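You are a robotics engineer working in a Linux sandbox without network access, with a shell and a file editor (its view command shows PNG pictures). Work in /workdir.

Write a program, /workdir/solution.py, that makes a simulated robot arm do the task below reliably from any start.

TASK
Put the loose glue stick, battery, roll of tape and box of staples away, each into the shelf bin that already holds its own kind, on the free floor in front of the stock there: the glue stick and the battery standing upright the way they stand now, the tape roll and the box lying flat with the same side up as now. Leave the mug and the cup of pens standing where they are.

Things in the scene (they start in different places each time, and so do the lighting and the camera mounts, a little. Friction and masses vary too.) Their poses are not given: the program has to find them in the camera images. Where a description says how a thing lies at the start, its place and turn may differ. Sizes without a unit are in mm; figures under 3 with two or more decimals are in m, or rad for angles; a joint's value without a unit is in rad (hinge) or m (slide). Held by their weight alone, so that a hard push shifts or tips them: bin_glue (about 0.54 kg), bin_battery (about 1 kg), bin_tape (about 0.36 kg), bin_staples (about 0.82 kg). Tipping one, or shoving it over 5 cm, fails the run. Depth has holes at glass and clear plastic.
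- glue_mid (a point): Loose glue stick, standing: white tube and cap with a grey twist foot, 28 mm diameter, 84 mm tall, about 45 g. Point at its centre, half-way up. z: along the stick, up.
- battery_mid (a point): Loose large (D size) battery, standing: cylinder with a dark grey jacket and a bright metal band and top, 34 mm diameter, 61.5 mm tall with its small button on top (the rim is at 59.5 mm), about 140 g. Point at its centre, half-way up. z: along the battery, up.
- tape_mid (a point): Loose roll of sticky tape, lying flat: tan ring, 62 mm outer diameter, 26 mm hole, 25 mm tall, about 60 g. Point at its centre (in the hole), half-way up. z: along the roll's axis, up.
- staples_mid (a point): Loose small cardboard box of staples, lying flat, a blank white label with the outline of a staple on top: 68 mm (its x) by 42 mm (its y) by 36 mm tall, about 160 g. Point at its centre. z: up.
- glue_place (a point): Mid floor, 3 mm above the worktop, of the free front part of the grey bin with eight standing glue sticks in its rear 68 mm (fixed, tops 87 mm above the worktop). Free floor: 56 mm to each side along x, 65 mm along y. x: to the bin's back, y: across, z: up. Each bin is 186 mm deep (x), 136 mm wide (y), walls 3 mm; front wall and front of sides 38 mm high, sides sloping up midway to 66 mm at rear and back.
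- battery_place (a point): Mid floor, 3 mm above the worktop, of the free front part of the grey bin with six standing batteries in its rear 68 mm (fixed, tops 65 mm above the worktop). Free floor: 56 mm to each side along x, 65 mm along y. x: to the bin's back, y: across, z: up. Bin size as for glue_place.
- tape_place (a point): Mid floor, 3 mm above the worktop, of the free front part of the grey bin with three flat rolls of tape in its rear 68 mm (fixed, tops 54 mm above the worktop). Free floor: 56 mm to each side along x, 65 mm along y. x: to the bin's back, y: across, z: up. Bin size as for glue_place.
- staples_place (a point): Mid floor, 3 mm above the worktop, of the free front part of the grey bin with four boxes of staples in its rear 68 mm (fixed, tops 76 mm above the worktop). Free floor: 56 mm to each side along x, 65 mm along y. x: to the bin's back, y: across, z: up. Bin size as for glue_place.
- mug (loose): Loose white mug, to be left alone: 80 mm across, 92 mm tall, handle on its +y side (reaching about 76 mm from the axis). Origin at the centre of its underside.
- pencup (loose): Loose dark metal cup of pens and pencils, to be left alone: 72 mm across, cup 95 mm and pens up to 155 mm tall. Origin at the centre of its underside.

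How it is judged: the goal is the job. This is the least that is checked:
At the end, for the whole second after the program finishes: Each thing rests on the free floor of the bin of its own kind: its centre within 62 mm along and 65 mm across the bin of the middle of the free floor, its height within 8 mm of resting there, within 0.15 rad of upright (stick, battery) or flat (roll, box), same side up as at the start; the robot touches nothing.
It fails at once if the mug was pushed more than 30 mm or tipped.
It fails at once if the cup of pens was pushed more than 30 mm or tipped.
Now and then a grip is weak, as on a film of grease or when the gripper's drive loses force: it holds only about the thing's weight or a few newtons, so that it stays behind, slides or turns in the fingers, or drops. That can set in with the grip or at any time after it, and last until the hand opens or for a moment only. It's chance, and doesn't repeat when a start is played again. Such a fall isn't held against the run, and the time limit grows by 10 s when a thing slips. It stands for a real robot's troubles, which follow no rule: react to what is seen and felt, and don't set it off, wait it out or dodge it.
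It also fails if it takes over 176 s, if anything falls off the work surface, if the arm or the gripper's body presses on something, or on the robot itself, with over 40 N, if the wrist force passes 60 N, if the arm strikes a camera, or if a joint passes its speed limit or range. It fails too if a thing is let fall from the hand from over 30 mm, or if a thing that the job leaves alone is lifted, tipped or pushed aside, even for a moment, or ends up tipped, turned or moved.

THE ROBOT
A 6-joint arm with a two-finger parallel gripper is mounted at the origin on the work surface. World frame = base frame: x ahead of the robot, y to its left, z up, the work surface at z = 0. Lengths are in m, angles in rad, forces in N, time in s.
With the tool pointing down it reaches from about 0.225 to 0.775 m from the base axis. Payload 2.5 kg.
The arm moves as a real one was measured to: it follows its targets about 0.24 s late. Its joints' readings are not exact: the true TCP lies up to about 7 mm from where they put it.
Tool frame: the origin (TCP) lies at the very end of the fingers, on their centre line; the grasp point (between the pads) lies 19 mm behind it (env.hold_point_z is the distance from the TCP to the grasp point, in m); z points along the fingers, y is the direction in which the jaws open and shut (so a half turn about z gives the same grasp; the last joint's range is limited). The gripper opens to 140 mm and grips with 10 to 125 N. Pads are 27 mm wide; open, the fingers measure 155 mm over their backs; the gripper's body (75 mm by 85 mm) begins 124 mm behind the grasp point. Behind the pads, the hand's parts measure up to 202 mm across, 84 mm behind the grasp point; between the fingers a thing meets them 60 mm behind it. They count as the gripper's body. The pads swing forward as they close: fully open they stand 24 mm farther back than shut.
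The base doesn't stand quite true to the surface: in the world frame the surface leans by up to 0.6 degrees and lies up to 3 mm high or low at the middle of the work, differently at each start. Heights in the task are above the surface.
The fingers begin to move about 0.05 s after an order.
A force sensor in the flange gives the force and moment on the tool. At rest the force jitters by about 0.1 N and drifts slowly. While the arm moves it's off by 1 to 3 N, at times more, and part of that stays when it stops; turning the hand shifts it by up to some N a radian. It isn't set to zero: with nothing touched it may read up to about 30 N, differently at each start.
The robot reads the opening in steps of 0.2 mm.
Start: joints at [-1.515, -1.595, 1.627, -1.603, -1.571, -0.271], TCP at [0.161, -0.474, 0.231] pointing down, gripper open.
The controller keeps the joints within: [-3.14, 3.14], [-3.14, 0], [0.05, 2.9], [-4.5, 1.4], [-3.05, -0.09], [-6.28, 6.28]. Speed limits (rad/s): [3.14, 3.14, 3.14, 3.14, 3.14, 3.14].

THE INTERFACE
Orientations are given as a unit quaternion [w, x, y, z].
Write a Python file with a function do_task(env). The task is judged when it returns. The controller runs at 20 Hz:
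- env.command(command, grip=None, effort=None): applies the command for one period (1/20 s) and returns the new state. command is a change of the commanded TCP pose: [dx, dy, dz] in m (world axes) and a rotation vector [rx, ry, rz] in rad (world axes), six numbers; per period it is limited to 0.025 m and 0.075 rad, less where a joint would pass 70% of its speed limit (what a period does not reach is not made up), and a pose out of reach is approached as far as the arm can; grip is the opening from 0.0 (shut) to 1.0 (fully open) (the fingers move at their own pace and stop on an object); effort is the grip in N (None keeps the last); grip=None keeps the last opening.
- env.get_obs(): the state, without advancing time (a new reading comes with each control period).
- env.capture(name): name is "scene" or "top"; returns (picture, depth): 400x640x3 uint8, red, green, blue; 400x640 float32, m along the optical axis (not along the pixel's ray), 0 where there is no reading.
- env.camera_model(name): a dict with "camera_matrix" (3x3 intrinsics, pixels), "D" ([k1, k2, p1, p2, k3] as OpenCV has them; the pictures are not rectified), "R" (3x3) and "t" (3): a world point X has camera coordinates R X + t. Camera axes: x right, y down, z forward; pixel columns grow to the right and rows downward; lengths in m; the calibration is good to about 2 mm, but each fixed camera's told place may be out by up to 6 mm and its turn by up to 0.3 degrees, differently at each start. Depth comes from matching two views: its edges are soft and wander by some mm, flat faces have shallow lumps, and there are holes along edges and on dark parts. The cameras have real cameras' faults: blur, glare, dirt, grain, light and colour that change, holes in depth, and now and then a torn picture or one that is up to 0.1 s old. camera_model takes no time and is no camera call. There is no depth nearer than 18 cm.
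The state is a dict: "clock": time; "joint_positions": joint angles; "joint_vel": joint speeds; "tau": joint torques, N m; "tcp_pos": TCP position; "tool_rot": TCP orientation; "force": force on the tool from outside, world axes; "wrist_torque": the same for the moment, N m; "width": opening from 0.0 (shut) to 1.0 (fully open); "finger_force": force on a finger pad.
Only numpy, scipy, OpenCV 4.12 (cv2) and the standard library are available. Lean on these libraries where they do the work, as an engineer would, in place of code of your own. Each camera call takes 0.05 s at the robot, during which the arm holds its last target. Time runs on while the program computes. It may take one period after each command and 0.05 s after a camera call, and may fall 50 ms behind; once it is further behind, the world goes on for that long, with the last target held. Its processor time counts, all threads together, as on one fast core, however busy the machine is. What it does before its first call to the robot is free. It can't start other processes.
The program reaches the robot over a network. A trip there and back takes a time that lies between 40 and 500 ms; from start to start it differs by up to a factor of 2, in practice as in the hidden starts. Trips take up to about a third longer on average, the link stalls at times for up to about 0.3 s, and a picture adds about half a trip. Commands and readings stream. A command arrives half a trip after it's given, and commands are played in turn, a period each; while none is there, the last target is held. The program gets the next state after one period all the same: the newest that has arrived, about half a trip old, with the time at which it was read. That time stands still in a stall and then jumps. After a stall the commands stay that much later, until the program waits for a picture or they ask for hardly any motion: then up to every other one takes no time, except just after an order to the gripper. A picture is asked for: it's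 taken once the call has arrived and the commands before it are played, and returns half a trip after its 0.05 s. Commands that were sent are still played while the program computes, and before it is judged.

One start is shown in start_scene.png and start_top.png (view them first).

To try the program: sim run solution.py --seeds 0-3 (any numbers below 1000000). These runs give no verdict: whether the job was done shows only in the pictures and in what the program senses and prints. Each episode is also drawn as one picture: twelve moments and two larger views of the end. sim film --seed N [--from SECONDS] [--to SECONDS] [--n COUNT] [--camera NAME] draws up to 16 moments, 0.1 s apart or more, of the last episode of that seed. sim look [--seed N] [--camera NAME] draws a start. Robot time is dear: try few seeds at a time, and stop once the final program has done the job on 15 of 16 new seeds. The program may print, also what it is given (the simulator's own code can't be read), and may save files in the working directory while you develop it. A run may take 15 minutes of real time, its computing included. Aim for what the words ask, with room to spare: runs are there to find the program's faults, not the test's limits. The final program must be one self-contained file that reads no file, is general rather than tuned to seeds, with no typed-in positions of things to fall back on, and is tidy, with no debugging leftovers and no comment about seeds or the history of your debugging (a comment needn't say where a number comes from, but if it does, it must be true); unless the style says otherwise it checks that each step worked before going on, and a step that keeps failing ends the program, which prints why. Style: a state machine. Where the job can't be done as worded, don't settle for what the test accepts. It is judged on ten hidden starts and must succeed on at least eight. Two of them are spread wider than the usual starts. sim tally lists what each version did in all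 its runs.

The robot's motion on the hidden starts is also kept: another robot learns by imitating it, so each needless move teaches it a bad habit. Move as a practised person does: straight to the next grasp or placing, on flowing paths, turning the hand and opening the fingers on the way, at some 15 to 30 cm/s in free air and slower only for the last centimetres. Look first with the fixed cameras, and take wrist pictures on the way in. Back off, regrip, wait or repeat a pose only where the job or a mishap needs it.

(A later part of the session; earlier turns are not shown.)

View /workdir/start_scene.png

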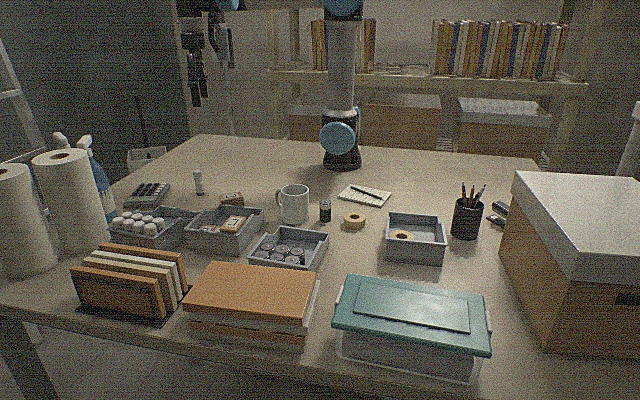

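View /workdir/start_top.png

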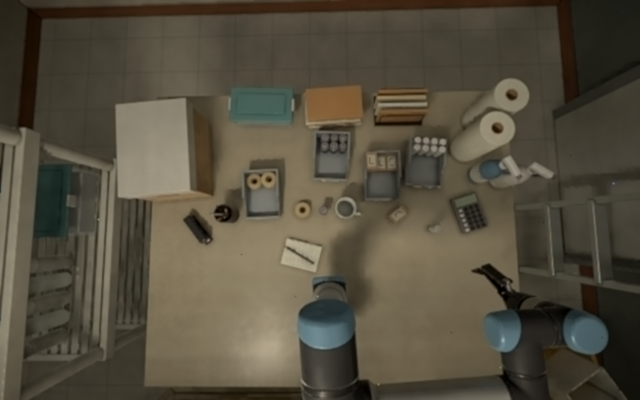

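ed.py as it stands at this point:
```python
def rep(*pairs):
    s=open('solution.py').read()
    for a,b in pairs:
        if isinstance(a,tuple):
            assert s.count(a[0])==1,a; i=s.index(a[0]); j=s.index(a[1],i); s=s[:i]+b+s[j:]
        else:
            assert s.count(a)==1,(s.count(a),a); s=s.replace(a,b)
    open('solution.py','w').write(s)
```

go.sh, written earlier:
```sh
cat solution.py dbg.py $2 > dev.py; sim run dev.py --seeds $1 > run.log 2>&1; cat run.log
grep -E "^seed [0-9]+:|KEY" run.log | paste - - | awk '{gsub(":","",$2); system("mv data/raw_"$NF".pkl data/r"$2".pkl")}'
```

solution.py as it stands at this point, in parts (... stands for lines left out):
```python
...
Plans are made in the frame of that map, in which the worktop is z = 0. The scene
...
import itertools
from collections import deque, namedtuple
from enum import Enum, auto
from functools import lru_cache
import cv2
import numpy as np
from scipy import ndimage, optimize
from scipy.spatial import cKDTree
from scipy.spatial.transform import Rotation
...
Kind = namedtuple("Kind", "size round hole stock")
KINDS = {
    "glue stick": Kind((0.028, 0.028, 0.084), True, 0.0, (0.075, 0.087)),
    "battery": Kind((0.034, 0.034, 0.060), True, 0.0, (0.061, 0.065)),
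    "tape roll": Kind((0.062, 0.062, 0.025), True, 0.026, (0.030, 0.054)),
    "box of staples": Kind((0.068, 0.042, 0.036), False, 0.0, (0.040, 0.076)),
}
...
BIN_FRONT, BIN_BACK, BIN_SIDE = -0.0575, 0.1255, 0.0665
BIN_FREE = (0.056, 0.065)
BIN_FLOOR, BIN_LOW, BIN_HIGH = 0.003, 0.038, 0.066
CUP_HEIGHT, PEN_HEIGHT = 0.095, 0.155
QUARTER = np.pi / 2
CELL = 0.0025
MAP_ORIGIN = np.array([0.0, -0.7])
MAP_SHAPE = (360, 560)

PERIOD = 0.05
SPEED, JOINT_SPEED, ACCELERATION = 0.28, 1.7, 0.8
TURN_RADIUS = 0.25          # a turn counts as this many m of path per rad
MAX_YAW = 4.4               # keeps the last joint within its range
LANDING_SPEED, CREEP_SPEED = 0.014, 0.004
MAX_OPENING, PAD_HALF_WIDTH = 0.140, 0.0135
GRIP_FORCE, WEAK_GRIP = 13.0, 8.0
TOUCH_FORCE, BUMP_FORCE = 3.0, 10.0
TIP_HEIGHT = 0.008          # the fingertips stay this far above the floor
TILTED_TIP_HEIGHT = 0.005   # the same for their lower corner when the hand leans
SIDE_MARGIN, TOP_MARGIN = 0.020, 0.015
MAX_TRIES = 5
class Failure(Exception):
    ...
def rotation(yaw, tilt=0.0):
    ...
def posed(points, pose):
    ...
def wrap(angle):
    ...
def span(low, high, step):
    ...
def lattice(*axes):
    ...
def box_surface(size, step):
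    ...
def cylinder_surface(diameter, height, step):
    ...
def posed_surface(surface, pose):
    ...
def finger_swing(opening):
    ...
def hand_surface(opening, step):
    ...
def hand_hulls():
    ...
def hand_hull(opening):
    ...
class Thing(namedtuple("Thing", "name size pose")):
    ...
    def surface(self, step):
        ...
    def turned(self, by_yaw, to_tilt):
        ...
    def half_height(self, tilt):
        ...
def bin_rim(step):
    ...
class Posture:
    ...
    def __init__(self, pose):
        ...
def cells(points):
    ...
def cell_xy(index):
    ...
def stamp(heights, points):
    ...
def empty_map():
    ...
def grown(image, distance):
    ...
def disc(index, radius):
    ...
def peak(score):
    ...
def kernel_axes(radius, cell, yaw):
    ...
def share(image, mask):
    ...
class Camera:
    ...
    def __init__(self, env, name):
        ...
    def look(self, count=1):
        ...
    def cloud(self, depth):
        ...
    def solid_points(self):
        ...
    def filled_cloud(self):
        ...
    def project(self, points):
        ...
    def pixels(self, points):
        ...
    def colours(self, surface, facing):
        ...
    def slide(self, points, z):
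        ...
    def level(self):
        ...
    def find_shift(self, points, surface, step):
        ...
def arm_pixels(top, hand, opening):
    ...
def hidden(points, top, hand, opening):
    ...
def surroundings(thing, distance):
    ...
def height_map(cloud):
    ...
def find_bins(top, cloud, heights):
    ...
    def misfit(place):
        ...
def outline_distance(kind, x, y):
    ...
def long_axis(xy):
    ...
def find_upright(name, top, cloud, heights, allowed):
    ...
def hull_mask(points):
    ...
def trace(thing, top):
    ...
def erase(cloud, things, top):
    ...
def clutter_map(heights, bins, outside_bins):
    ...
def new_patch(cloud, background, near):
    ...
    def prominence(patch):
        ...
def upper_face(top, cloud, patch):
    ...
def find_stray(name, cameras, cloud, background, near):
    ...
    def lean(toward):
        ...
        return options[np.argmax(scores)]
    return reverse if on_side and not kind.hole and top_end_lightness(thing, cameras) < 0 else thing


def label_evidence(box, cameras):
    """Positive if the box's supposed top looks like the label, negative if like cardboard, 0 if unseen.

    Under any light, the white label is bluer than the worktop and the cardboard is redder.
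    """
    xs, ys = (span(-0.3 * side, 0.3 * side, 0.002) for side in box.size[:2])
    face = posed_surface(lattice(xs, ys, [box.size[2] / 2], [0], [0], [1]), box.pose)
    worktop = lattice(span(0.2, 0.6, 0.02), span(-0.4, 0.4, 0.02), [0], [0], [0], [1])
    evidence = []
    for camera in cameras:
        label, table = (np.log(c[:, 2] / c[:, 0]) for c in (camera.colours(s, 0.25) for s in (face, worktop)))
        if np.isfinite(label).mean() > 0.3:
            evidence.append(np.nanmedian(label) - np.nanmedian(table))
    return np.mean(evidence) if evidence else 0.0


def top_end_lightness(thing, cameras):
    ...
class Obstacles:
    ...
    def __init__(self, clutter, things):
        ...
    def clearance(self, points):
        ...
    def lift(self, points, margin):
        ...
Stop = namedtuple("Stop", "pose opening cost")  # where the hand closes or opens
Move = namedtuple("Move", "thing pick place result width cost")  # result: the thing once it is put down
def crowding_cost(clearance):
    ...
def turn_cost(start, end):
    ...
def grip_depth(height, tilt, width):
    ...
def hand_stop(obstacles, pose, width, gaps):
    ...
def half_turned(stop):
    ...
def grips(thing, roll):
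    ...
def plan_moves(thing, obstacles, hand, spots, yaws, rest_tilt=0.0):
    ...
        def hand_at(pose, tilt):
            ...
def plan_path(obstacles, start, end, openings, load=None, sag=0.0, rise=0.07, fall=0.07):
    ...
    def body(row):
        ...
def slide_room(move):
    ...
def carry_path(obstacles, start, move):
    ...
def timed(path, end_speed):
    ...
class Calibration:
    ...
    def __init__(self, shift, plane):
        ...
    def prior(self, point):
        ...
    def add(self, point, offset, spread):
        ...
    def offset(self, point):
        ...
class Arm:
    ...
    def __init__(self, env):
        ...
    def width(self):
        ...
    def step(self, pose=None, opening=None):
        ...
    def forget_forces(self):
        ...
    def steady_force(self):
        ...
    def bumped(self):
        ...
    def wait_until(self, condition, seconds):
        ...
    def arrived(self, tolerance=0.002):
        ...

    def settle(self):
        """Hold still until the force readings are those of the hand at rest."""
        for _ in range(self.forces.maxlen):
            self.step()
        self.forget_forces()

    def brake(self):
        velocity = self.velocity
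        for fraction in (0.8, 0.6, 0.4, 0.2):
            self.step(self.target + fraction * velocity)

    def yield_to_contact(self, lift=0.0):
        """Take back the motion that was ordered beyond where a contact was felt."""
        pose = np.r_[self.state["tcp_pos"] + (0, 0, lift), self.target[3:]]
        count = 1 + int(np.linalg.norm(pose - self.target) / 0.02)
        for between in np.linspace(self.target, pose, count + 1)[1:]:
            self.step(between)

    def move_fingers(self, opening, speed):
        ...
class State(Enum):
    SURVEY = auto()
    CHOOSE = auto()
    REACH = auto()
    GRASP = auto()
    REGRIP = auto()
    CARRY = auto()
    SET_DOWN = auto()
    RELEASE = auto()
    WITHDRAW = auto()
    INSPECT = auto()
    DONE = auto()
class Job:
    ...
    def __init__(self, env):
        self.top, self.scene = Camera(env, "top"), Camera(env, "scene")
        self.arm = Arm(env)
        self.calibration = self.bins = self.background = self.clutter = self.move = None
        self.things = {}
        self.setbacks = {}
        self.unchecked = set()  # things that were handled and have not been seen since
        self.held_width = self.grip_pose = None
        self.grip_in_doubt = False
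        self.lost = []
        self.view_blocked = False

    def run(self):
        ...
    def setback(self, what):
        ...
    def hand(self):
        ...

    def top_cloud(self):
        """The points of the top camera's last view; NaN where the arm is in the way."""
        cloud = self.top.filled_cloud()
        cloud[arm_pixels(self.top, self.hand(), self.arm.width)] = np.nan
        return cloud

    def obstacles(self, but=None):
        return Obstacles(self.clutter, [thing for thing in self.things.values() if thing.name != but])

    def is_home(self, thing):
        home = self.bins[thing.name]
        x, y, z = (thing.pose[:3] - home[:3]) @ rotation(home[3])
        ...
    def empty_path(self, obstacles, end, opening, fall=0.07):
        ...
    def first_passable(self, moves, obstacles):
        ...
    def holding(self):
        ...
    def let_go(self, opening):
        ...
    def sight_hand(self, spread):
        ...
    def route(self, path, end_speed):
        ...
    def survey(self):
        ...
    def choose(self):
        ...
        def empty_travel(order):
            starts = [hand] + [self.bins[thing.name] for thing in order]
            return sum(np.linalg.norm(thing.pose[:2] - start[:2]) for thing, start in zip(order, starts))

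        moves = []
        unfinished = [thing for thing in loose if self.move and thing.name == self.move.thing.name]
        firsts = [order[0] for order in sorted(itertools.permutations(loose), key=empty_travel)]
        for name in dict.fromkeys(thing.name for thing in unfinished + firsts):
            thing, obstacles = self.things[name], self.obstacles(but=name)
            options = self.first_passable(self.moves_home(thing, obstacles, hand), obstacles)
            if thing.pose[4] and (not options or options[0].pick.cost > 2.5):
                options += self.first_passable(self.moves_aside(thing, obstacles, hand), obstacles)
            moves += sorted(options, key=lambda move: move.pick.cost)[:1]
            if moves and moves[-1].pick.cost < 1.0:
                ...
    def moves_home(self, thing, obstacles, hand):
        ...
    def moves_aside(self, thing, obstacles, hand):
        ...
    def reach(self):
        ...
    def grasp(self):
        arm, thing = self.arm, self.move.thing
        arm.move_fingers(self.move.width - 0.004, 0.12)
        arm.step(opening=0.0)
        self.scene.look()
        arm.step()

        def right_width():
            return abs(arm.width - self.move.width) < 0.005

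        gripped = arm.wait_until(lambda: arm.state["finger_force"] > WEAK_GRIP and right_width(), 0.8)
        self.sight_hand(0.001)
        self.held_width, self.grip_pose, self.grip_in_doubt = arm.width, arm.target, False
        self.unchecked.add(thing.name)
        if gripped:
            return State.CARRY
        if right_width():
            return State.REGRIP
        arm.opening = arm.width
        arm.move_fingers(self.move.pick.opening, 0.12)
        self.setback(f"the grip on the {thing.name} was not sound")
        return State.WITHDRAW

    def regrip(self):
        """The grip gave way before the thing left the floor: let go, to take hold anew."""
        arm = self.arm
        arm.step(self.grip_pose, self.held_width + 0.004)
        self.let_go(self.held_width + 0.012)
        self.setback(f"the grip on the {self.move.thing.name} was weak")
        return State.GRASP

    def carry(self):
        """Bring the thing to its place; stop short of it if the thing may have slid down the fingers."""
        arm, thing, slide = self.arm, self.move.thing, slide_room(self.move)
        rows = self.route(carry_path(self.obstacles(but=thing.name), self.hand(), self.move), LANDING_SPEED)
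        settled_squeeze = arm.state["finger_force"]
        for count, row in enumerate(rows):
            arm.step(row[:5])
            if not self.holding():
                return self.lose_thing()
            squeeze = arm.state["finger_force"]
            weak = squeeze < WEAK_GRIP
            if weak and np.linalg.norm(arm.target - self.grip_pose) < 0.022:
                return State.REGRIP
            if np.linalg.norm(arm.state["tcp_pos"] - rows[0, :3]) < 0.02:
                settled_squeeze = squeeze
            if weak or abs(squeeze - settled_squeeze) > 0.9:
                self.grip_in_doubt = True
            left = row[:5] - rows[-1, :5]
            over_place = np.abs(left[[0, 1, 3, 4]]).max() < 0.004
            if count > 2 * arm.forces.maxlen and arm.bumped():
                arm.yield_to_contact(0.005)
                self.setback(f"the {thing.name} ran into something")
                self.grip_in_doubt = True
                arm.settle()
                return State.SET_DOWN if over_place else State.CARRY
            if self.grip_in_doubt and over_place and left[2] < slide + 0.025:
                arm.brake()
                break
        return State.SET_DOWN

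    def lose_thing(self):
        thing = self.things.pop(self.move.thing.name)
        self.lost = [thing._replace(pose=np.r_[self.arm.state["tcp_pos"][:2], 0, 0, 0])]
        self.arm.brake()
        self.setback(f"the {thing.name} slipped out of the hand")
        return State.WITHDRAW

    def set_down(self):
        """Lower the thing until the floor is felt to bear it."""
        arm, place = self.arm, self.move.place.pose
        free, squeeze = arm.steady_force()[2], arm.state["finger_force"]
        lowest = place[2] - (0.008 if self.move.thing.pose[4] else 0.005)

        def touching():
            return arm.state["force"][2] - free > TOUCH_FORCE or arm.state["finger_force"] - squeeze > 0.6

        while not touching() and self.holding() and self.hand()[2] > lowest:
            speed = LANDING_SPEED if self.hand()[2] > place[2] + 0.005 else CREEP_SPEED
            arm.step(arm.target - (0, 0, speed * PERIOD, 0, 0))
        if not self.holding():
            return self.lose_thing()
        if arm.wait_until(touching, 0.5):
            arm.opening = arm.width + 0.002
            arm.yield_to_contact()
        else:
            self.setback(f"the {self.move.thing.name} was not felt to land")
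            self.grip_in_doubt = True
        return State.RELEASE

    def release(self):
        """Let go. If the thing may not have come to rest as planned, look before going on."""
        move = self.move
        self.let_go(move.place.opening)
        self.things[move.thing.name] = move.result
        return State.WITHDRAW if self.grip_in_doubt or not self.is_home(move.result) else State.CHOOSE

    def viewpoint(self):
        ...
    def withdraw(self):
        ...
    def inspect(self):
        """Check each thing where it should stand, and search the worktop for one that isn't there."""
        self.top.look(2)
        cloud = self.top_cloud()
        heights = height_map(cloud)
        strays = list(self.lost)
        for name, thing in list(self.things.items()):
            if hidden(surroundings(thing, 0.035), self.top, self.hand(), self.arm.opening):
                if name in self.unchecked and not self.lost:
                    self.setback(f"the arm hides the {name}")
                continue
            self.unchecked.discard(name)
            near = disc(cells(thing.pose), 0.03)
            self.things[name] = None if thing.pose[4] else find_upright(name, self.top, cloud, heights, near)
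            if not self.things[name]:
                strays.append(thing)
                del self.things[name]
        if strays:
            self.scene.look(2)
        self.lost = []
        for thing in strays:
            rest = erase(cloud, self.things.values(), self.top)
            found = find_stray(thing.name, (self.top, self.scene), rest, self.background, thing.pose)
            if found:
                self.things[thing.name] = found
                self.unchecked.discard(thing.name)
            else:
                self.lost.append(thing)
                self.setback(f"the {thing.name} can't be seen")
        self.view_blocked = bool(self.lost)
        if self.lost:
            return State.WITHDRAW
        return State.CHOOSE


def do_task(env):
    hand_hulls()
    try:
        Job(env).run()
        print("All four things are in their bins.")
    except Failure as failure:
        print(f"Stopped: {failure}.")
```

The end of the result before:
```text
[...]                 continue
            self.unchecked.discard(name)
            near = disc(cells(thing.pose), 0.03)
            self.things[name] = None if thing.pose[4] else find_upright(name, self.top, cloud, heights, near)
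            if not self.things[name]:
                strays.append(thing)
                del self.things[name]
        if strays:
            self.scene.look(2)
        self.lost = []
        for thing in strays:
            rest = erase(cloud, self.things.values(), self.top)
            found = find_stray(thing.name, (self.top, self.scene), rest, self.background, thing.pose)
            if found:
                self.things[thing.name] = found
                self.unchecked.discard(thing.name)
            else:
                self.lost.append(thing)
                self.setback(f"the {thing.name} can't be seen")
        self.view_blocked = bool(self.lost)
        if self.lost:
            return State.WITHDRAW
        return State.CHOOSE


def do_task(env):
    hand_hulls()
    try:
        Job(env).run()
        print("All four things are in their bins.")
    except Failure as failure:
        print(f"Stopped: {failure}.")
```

```bash
cd /workdir; python3 - <<'E'
import pickle,numpy as np
m=[];b=[]
for s in (0,1,2,3,4,5,6,8,9,10):
    L=pickle.load(open(f'data/r{s}.pkl','rb'))['log']; F=np.array([x[3]['force'] for x in L])
    for i in range(14,len(L)):
        if all(x[3]['tcp_pos'][2]>.05 for x in L[i-6:i+1]):
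            d=F[i]-np.median(F[i-11:i+1],0); m.append(d[2]); b.append(np.linalg.norm(d))
print('free-air force noise',np.percentile(m,[99,99.9,100]),np.percentile(b,[99,99.9,100]))
from ed import rep
rep(('np.nanmedian(label) - np.nanmedian(table))','np.nanmedian(label) - np.nanmedian(table) + 0.025)'),
('Under any light, the white label is bluer than the worktop and the cardboard is redder.','The cardboard is clearly redder than the worktop in the same light; the white label is not.'),
('''    def brake(self):
        velocity = self.velocity
        for fraction in (0.8, 0.6, 0.4, 0.2):
            self.step(self.target + fraction * velocity)
''','''    def brake(self, lowest):
        """Come to a stop, taking back any descent that was ordered below the height lowest."""
        velocity = self.velocity
        for fraction in (0.8, 0.6, 0.4, 0.2, 0.0):
            pose = self.target + fraction * velocity
            pose[2] = max(pose[2], min(lowest, self.target[2] + LONGEST_STEP))
            self.step(pose)
'''),
('self.target) / 0.02)','self.target) / LONGEST_STEP)'),
('LANDING_SPEED, CREEP_SPEED =','LONGEST_STEP = 0.018        # what the controller is sure to carry out in one period\nLANDING_SPEED, CREEP_SPEED ='),
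('what the controller is sure to carry out in one period','per period, when a motion has to be taken back'),
('                arm.brake()\n','                arm.brake(min(arm.state["tcp_pos"][2], rows[-1, 2] + slide))\n'),
('        self.arm.brake()\n','        self.arm.brake(self.arm.state["tcp_pos"][2] + 0.01)\n'),
('''slipped out of the hand")
''','''slipped out of the hand")
        if KINDS[thing.name].hole:
            print(f"The {thing.name}'s faces look alike: if it has flipped over, that goes unseen.")
'''),
(('        arm, place = self.arm, self.move.place.pose','    def release'),'''        arm, thing = self.arm, self.move.thing
        planned = self.move.place.pose[2] + arm.target[2] - self.hand()[2]
        lowest = planned - (0.008 if thing.pose[4] else 0.005)
        squeeze = arm.state["finger_force"]

        def early():
            return arm.state["tcp_pos"][2] > planned + 0.008

        def touching():
            push = arm.state["force"][2] - arm.steady_force()[2]
            if early():
                return push > 1.5 * TOUCH_FORCE
            # In a slick grip the thing slides up the pads, which shows in the finger force.
            return push > TOUCH_FORCE or arm.state["finger_force"] - squeeze > 0.6

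        def ended():
            return touching() or not self.holding()

        while not ended() and arm.target[2] > lowest:
            speed = LANDING_SPEED if arm.target[2] > planned + 0.005 else CREEP_SPEED
            arm.step(arm.target - (0, 0, speed * PERIOD, 0, 0))
        arm.wait_until(ended, 0.5)
        if not self.holding():
            return self.lose_thing()
        if not touching():
            self.setback(f"the {thing.name} was not felt to land")
            self.grip_in_doubt = True
        elif early():
            free, self.grip_in_doubt = arm.steady_force()[2], True
            arm.yield_to_contact()
            if not arm.wait_until(lambda: arm.state["force"][2] - free > 2.5 * TOUCH_FORCE, 0.5):
                arm.settle()
                self.setback(f"the floor was not firm under the {thing.name}")
                return State.SET_DOWN
        else:
            arm.opening = arm.width + 0.002
            arm.yield_to_contact()
        return State.RELEASE

'''),
(('        self.lost = []\n        for thing in strays','def do_task'),'''        self.lost, self.view_blocked = [], False
        for thing in strays:
            rest = erase(cloud, self.things.values(), self.top)
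            found = find_stray(thing.name, (self.top, self.scene), rest, self.background, thing.pose)
            if not found or self.behind_arm(found):
                self.lost.append(found or thing)
                self.view_blocked |= not found
                self.setback(f"the {thing.name} can't be seen")
                continue
            self.things[thing.name] = found
            self.unchecked.discard(thing.name)
            if not self.is_home(found):
                self.setback(f"the {thing.name} has to be moved again")
        return State.WITHDRAW if self.lost else State.CHOOSE


'''),
('if hidden(surroundings(thing, 0.035), self.top, self.hand(), self.arm.opening):','if self.behind_arm(thing):'),
('''    def obstacles(self''','''    def behind_arm(self, thing):
        return hidden(surroundings(thing, 0.035), self.top, self.hand(), self.arm.opening)

    def obstacles(self'''),
('if moves and moves[-1].pick.cost < 1.0:','if options and (thing.pose[4] or moves[-1].pick.cost < 1.0):'))
E
cat > drop.py <<'E'

_step=Arm.step; N={}
def _st(self,pose=None,opening=None):
    if CUR[0]=='carry':
        n=JOB[0].move.thing.name; N[n]=N.get(n,0)+1
        if list(N).index(n) in (0,2):
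            if N[n]==22: opening=self.width+.004
            if N[n]==25: opening=0.
    _step(self,pose,opening)
Arm.step=_st
E
bash go.sh 13-16 drop.py | grep -vE "sight| w .*>"
```

```text
free-air force noise [2.43530854 3.22270304 4.35591181] [3.40816725 4.21613034 4.78881339]
seed 13: ran (50.87 s, 1.38 s of it while the program computed)
  peaks (forces smoothed over 0.04 s; joint_speed as a share of its limit): {'wrist_N': 22.13, 'joint_speed': 0.32}
  printed:
    0.0 box of staples at [ 430.5 -274.3   18.   112.4    0. ] pick [  6.7 292.4  -0. ] place [638.2 -88.2   9.7 269.4  -0. ] cost 0.0 0.0
    7.1 s: the box of staples slipped out of the hand
       STRAY box of staples ((0.042, 0.068, 0.036), array([ 559. , -167.5,   18.2,  199.2,    0. ]))
    8.7 s: the box of staples has to be moved again
    8.7 INSPECT [('glue', array([-122.1, -261.9,   42. ]), 0.0), ('batt', array([ -24.2, -246.9,   30. ]), 0.0), ('tape', array([-153.1,  634.8,   12.5]), 0.0), ('box ', array([-78.4, -80.2,  18.2]), 0.0)]
    8.7 glue stick at [431.6  91.8  42.   90.    0. ] pick [ 25. 270.  -0.] place [545.6 357.3  28.  271.8  -0. ] cost 0.1 0.0
          landed -0.1 w 27.5 
    15.9 tape roll at [425.6 324.8  12.5  20.    0. ] pick [  4.6 200.   -0. ] place [ 634.1 -294.     7.6  185.1   -0. ] cost 0.0 0.8
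    21.1 s: the tape roll slipped out of the hand
    The tape roll's faces look alike: if it has flipped over, that goes unseen.
       STRAY tape roll ((0.062, 0.062, 0.025), array([473.1, 183.4,  12.5, 153.8,   0. ]))
    22.4 s: the tape roll has to be moved again
    22.4 INSPECT [('glue', array([ 1.4,  1.2, 42. ]), 0.0), ('batt', array([ -24.2, -246.9,   30. ]), 0.0), ('box ', array([-78.4, -80.2,  18.2]), 0.0), ('tape', array([-118.2,  489.8,   12.5]), 0.0)]
    22.4 tape roll at [473.1 183.4  12.5 183.8   0. ] pick [  4.6 183.8   0. ] place [ 634.1 -294.     7.6  185.1    0. ] cost 0.0 0.8
          landed -0.0 w 62.1 
    31.1 battery at [ 531.6 -105.9   30.   130.     0. ] pick [ 13. 130.   0.] place [579.  137.6  16.  174.6   0. ] cost 3.1 0.0
          landed 0.2 w 33.4 
    38.3 box of staples at [ 559.  -167.5   18.2  199.2    0. ] pick [  4.  199.2   0. ] place [638.2 -88.2   6.8 179.4   0. ] cost 1.2 1.5
          landed 2.2 w 68.5 DOUBT
    48.8 INSPECT [('glue', array([ 1.8,  2.4, 42. ]), 0.0), ('batt', array([ 2.6, -0.4, 30. ]), 0.0), ('box ', array([ 0.6, -0.9, 18. ]), 0.0), ('tape', array([ 1.2, -1.5, 12.5]), 0.0)]
    All four things are in their bins.
    KEY 16141
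seed 14: ran (44.6 s, 1.36 s of it while the program computed)
  peaks (forces smoothed over 0.04 s; joint_speed as a share of its limit): {'wrist_N': 12.25, 'joint_speed': 0.33}
  printed:
    0.0 tape roll at [ 367.7 -288.2   12.5  120.     0. ] pick [  4.6 300.   -0. ] place [ 516.8 -156.     7.6  355.    -0. ] cost 0.0 0.8
    6.3 s: the tape roll slipped out of the hand
    The tape roll's faces look alike: if it has flipped over, that goes unseen.
       STRAY tape roll ((0.062, 0.062, 0.025), array([ 356.4, -221.9,   12.5, -135.9,    0. ]))
    7.8 s: the tape roll has to be moved again
    7.8 INSPECT [('glue', array([-116.3,  -17.5,   42. ]), 0.0), ('batt', array([-73.6, 528.3,  30. ]), 0.0), ('box ', array([-190.2,   46.9,   18. ]), 0.0), ('tape', array([-153.9,  -79.8,   12.5]), 0.0)]
    7.8 tape roll at [ 356.4 -221.9   12.5   -5.9    0. ] pick [ 4.6 -5.9  0. ] place [ 516.8 -156.     7.6   -5.1    0. ] cost 0.0 0.8
          landed -2.5 w 60.5 
    15.0 glue stick at [501.6  -1.1  42.    0.    0. ] pick [25.  0.  0.] place [614.6  31.4  28.    7.5   0. ] cost 0.0 0.0
          landed 0.1 w 27.7 
    20.6 box of staples at [345.9 323.   18.  127.6   0. ] pick [  6.7 307.6  -0. ] place [537.2 280.6   9.7 271.4  -0. ] cost 0.0 0.1
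    24.7 s: the grip on the box of staples was weak
    26.8 s: the box of staples slipped out of the hand
       STRAY box of staples ((0.042, 0.068, 0.036), array([411.6, 284.7,  18. , 146.2,   0. ]))
    28.2 s: the box of staples has to be moved again
    28.2 INSPECT [('glue', array([ 0.3,  4.8, 42. ]), 0.0), ('batt', array([-72.5, 527.9,  30. ]), 0.0), ('tape', array([-0.8,  3. , 12.5]), 0.0), ('box ', array([-125.5,    7.1,   18. ]), 0.0)]
    28.2 box of staples at [411.6 284.7  18.  236.2   0. ] pick [  6.7 236.2   0. ] place [537.2 280.6   9.7 271.4   0. ] cost 0.4 0.1
          landed -0.1 w 42.8 
    34.5 battery at [447.1 141.9  30.   90.    0. ] pick [ 13. 270.  -0.] place [ 532.3 -384.    16.   271.4   -0. ] cost 0.0 0.0
          landed -0.1 w 33.4 
    42.7 INSPECT [('glue', array([-0.4,  3.1, 42. ]), 0.0), ('batt', array([ 1.1,  1.5, 30. ]), 0.0), ('tape', array([ 0.7,  3.3, 12.5]), 0.0), ('box ', array([-0.8,  1.2, 18. ]), 0.0)]
    All four things are in their bins.
    KEY 27153
seed 15: ran (51.7 s, 1.49 s of it while the program computed)
  peaks (forces smoothed over 0.04 s; joint_speed as a share of its limit): {'wrist_N': 13.12, 'joint_speed': 0.41}
  printed:
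    0.0 tape roll at [ 378.7 -410.3   12.5  130.     0. ] pick [  4.6 310.   -0. ] place [634.9 186.9   7.6 353.3  -0. ] cost 0.0 0.8
    6.3 s: the tape roll slipped out of the hand
    The tape roll's faces look alike: if it has flipped over, that goes unseen.
       STRAY tape roll ((0.062, 0.062, 0.025), array([ 446.9, -249.4,   12.5, -108.8,    0. ]))
    7.9 s: the tape roll has to be moved again
    7.9 INSPECT [('glue', array([ -11.9, -151. ,   42. ]), 0.0), ('batt', array([-199. ,  191.8,   30. ]), 0.0), ('box ', array([ -73.8, -332.2,   18. ]), 0.0), ('tape', array([-135.5, -455.4,   12.5]), 0.0)]
    7.9 tape roll at [ 446.9 -249.4   12.5  -28.8    0. ] pick [  4.6 -28.8   0. ] place [634.9 186.9   7.6  -6.7   0. ] cost 0.0 0.8
          landed -1.5 w 62.1 
    16.2 battery at [446.9 -96.6  30.    0.    0. ] pick [13.  0.  0.] place [ 640.8 -293.5   16.    -1.5    0. ] cost 0.0 0.0
          landed 1.0 w 33.4 
    22.5 glue stick at [ 529.9 -243.5   42.     0.     0. ] pick [25.  0.  0.] place [549.5 -93.4  28.   -2.9   0. ] cost 0.0 0.0
    25.2 s: the grip on the glue stick was weak
    27.4 s: the glue stick slipped out of the hand
          landed 122.1 w 27.5 DOUBT
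       STRAY glue stick None
    28.8 s: the glue stick can't be seen
    28.8 INSPECT [('batt', array([ 2.4, -0.3, 30. ]), 0.0), ('box ', array([ -73.8, -332.2,   18. ]), 0.0), ('tape', array([ 0. ,  0. , 15.5]), 0.0)]
       light [-0.32, -0.18]
       STRAY glue stick ((0.028, 0.028, 0.084), array([324.9, -67.2,  14.2, 288.4,  90. ]))
    32.2 s: the glue stick has to be moved again
    32.2 INSPECT [('batt', array([ 0.4,  0.5, 30. ]), 0.0), ('box ', array([ -74.8, -331.3,   18. ]), 0.0), ('tape', array([-2.3,  0.9, 12.5]), 0.0), ('glue', array([-225.7,   14.6,   14.2]), 1.57)]
    32.2 glue stick at [324.9 -67.2  14.2 288.4  90. ] pick [ 13.6 288.4  40.1] place [549.5 -94.   44.5 267.1 -49.9] cost 0.0 0.1
          landed 3.8 w 27.0 
    40.9 box of staples at [540.3  52.7  18.  143.4   0. ] pick [  6.7 323.4  -0. ] place [576.1 390.5   9.7 366.7  -0. ] cost 0.0 0.0
          landed -1.0 w 41.4 
    49.7 INSPECT [('batt', array([-0.1,  0.6, 30. ]), 0.0), ('box ', array([ 1.1,  2.9, 18. ]), 0.0), ('tape', array([-2.8,  1.6, 12.5]), 0.0), ('glue', array([ 1.8,  1.8, 42. ]), 0.0)]
    All four things are in their bins.
    KEY 49478
seed 16: stopped at 21.07 s: the force at the wrist passed 60 N (21.07 s, 1.13 s of it while the program computed)
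  peaks (forces smoothed over 0.04 s; joint_speed as a share of its limit): {'wrist_N': 65.58, 'joint_speed': 0.38}
  printed:
    0.0 tape roll at [ 398.2 -326.2   12.5  130.     0. ] pick [  4.6 310.   -0. ] place [ 626.6 -205.6    7.6  366.    -0. ] cost 0.0 0.8
    7.0 s: the tape roll slipped out of the hand
    The tape roll's faces look alike: if it has flipped over, that goes unseen.
       STRAY tape roll ((0.062, 0.062, 0.025), array([ 520.4, -273.9,   12.5,  -61.7,    0. ]))
    8.8 s: the tape roll has to be moved again
    8.8 INSPECT [('glue', array([-184. ,  519.4,   42. ]), 0.0), ('batt', array([-101.6,   96. ,   30. ]), 0.0), ('box ', array([-120.7,   78.7,   18. ]), 0.0), ('tape', array([-112.8,  -56.9,   12.5]), 0.0)]
    8.8 battery at [426.5  98.5  30.  100.    0. ] pick [ 13. 280.  -0.] place [519.2  -6.1  16.  264.9  -0. ] cost 0.1 0.0
          landed 0.4 w 33.4 
    16.3 box of staples at [402.2 278.3  18.   88.5   0. ] pick [  6.7 268.5  -0. ] place [526.2 204.9   9.7 272.5  -0. ] cost 0.4 0.4
seed 13 drawn, picture: /workdir/pics/film_37_13.png
seed 14 drawn, picture: /workdir/pics/film_37_14.png
seed 15 drawn, picture: /workdir/pics/film_37_15.png
seed 16 drawn, picture: /workdir/pics/film_37_16.png
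4 run
```

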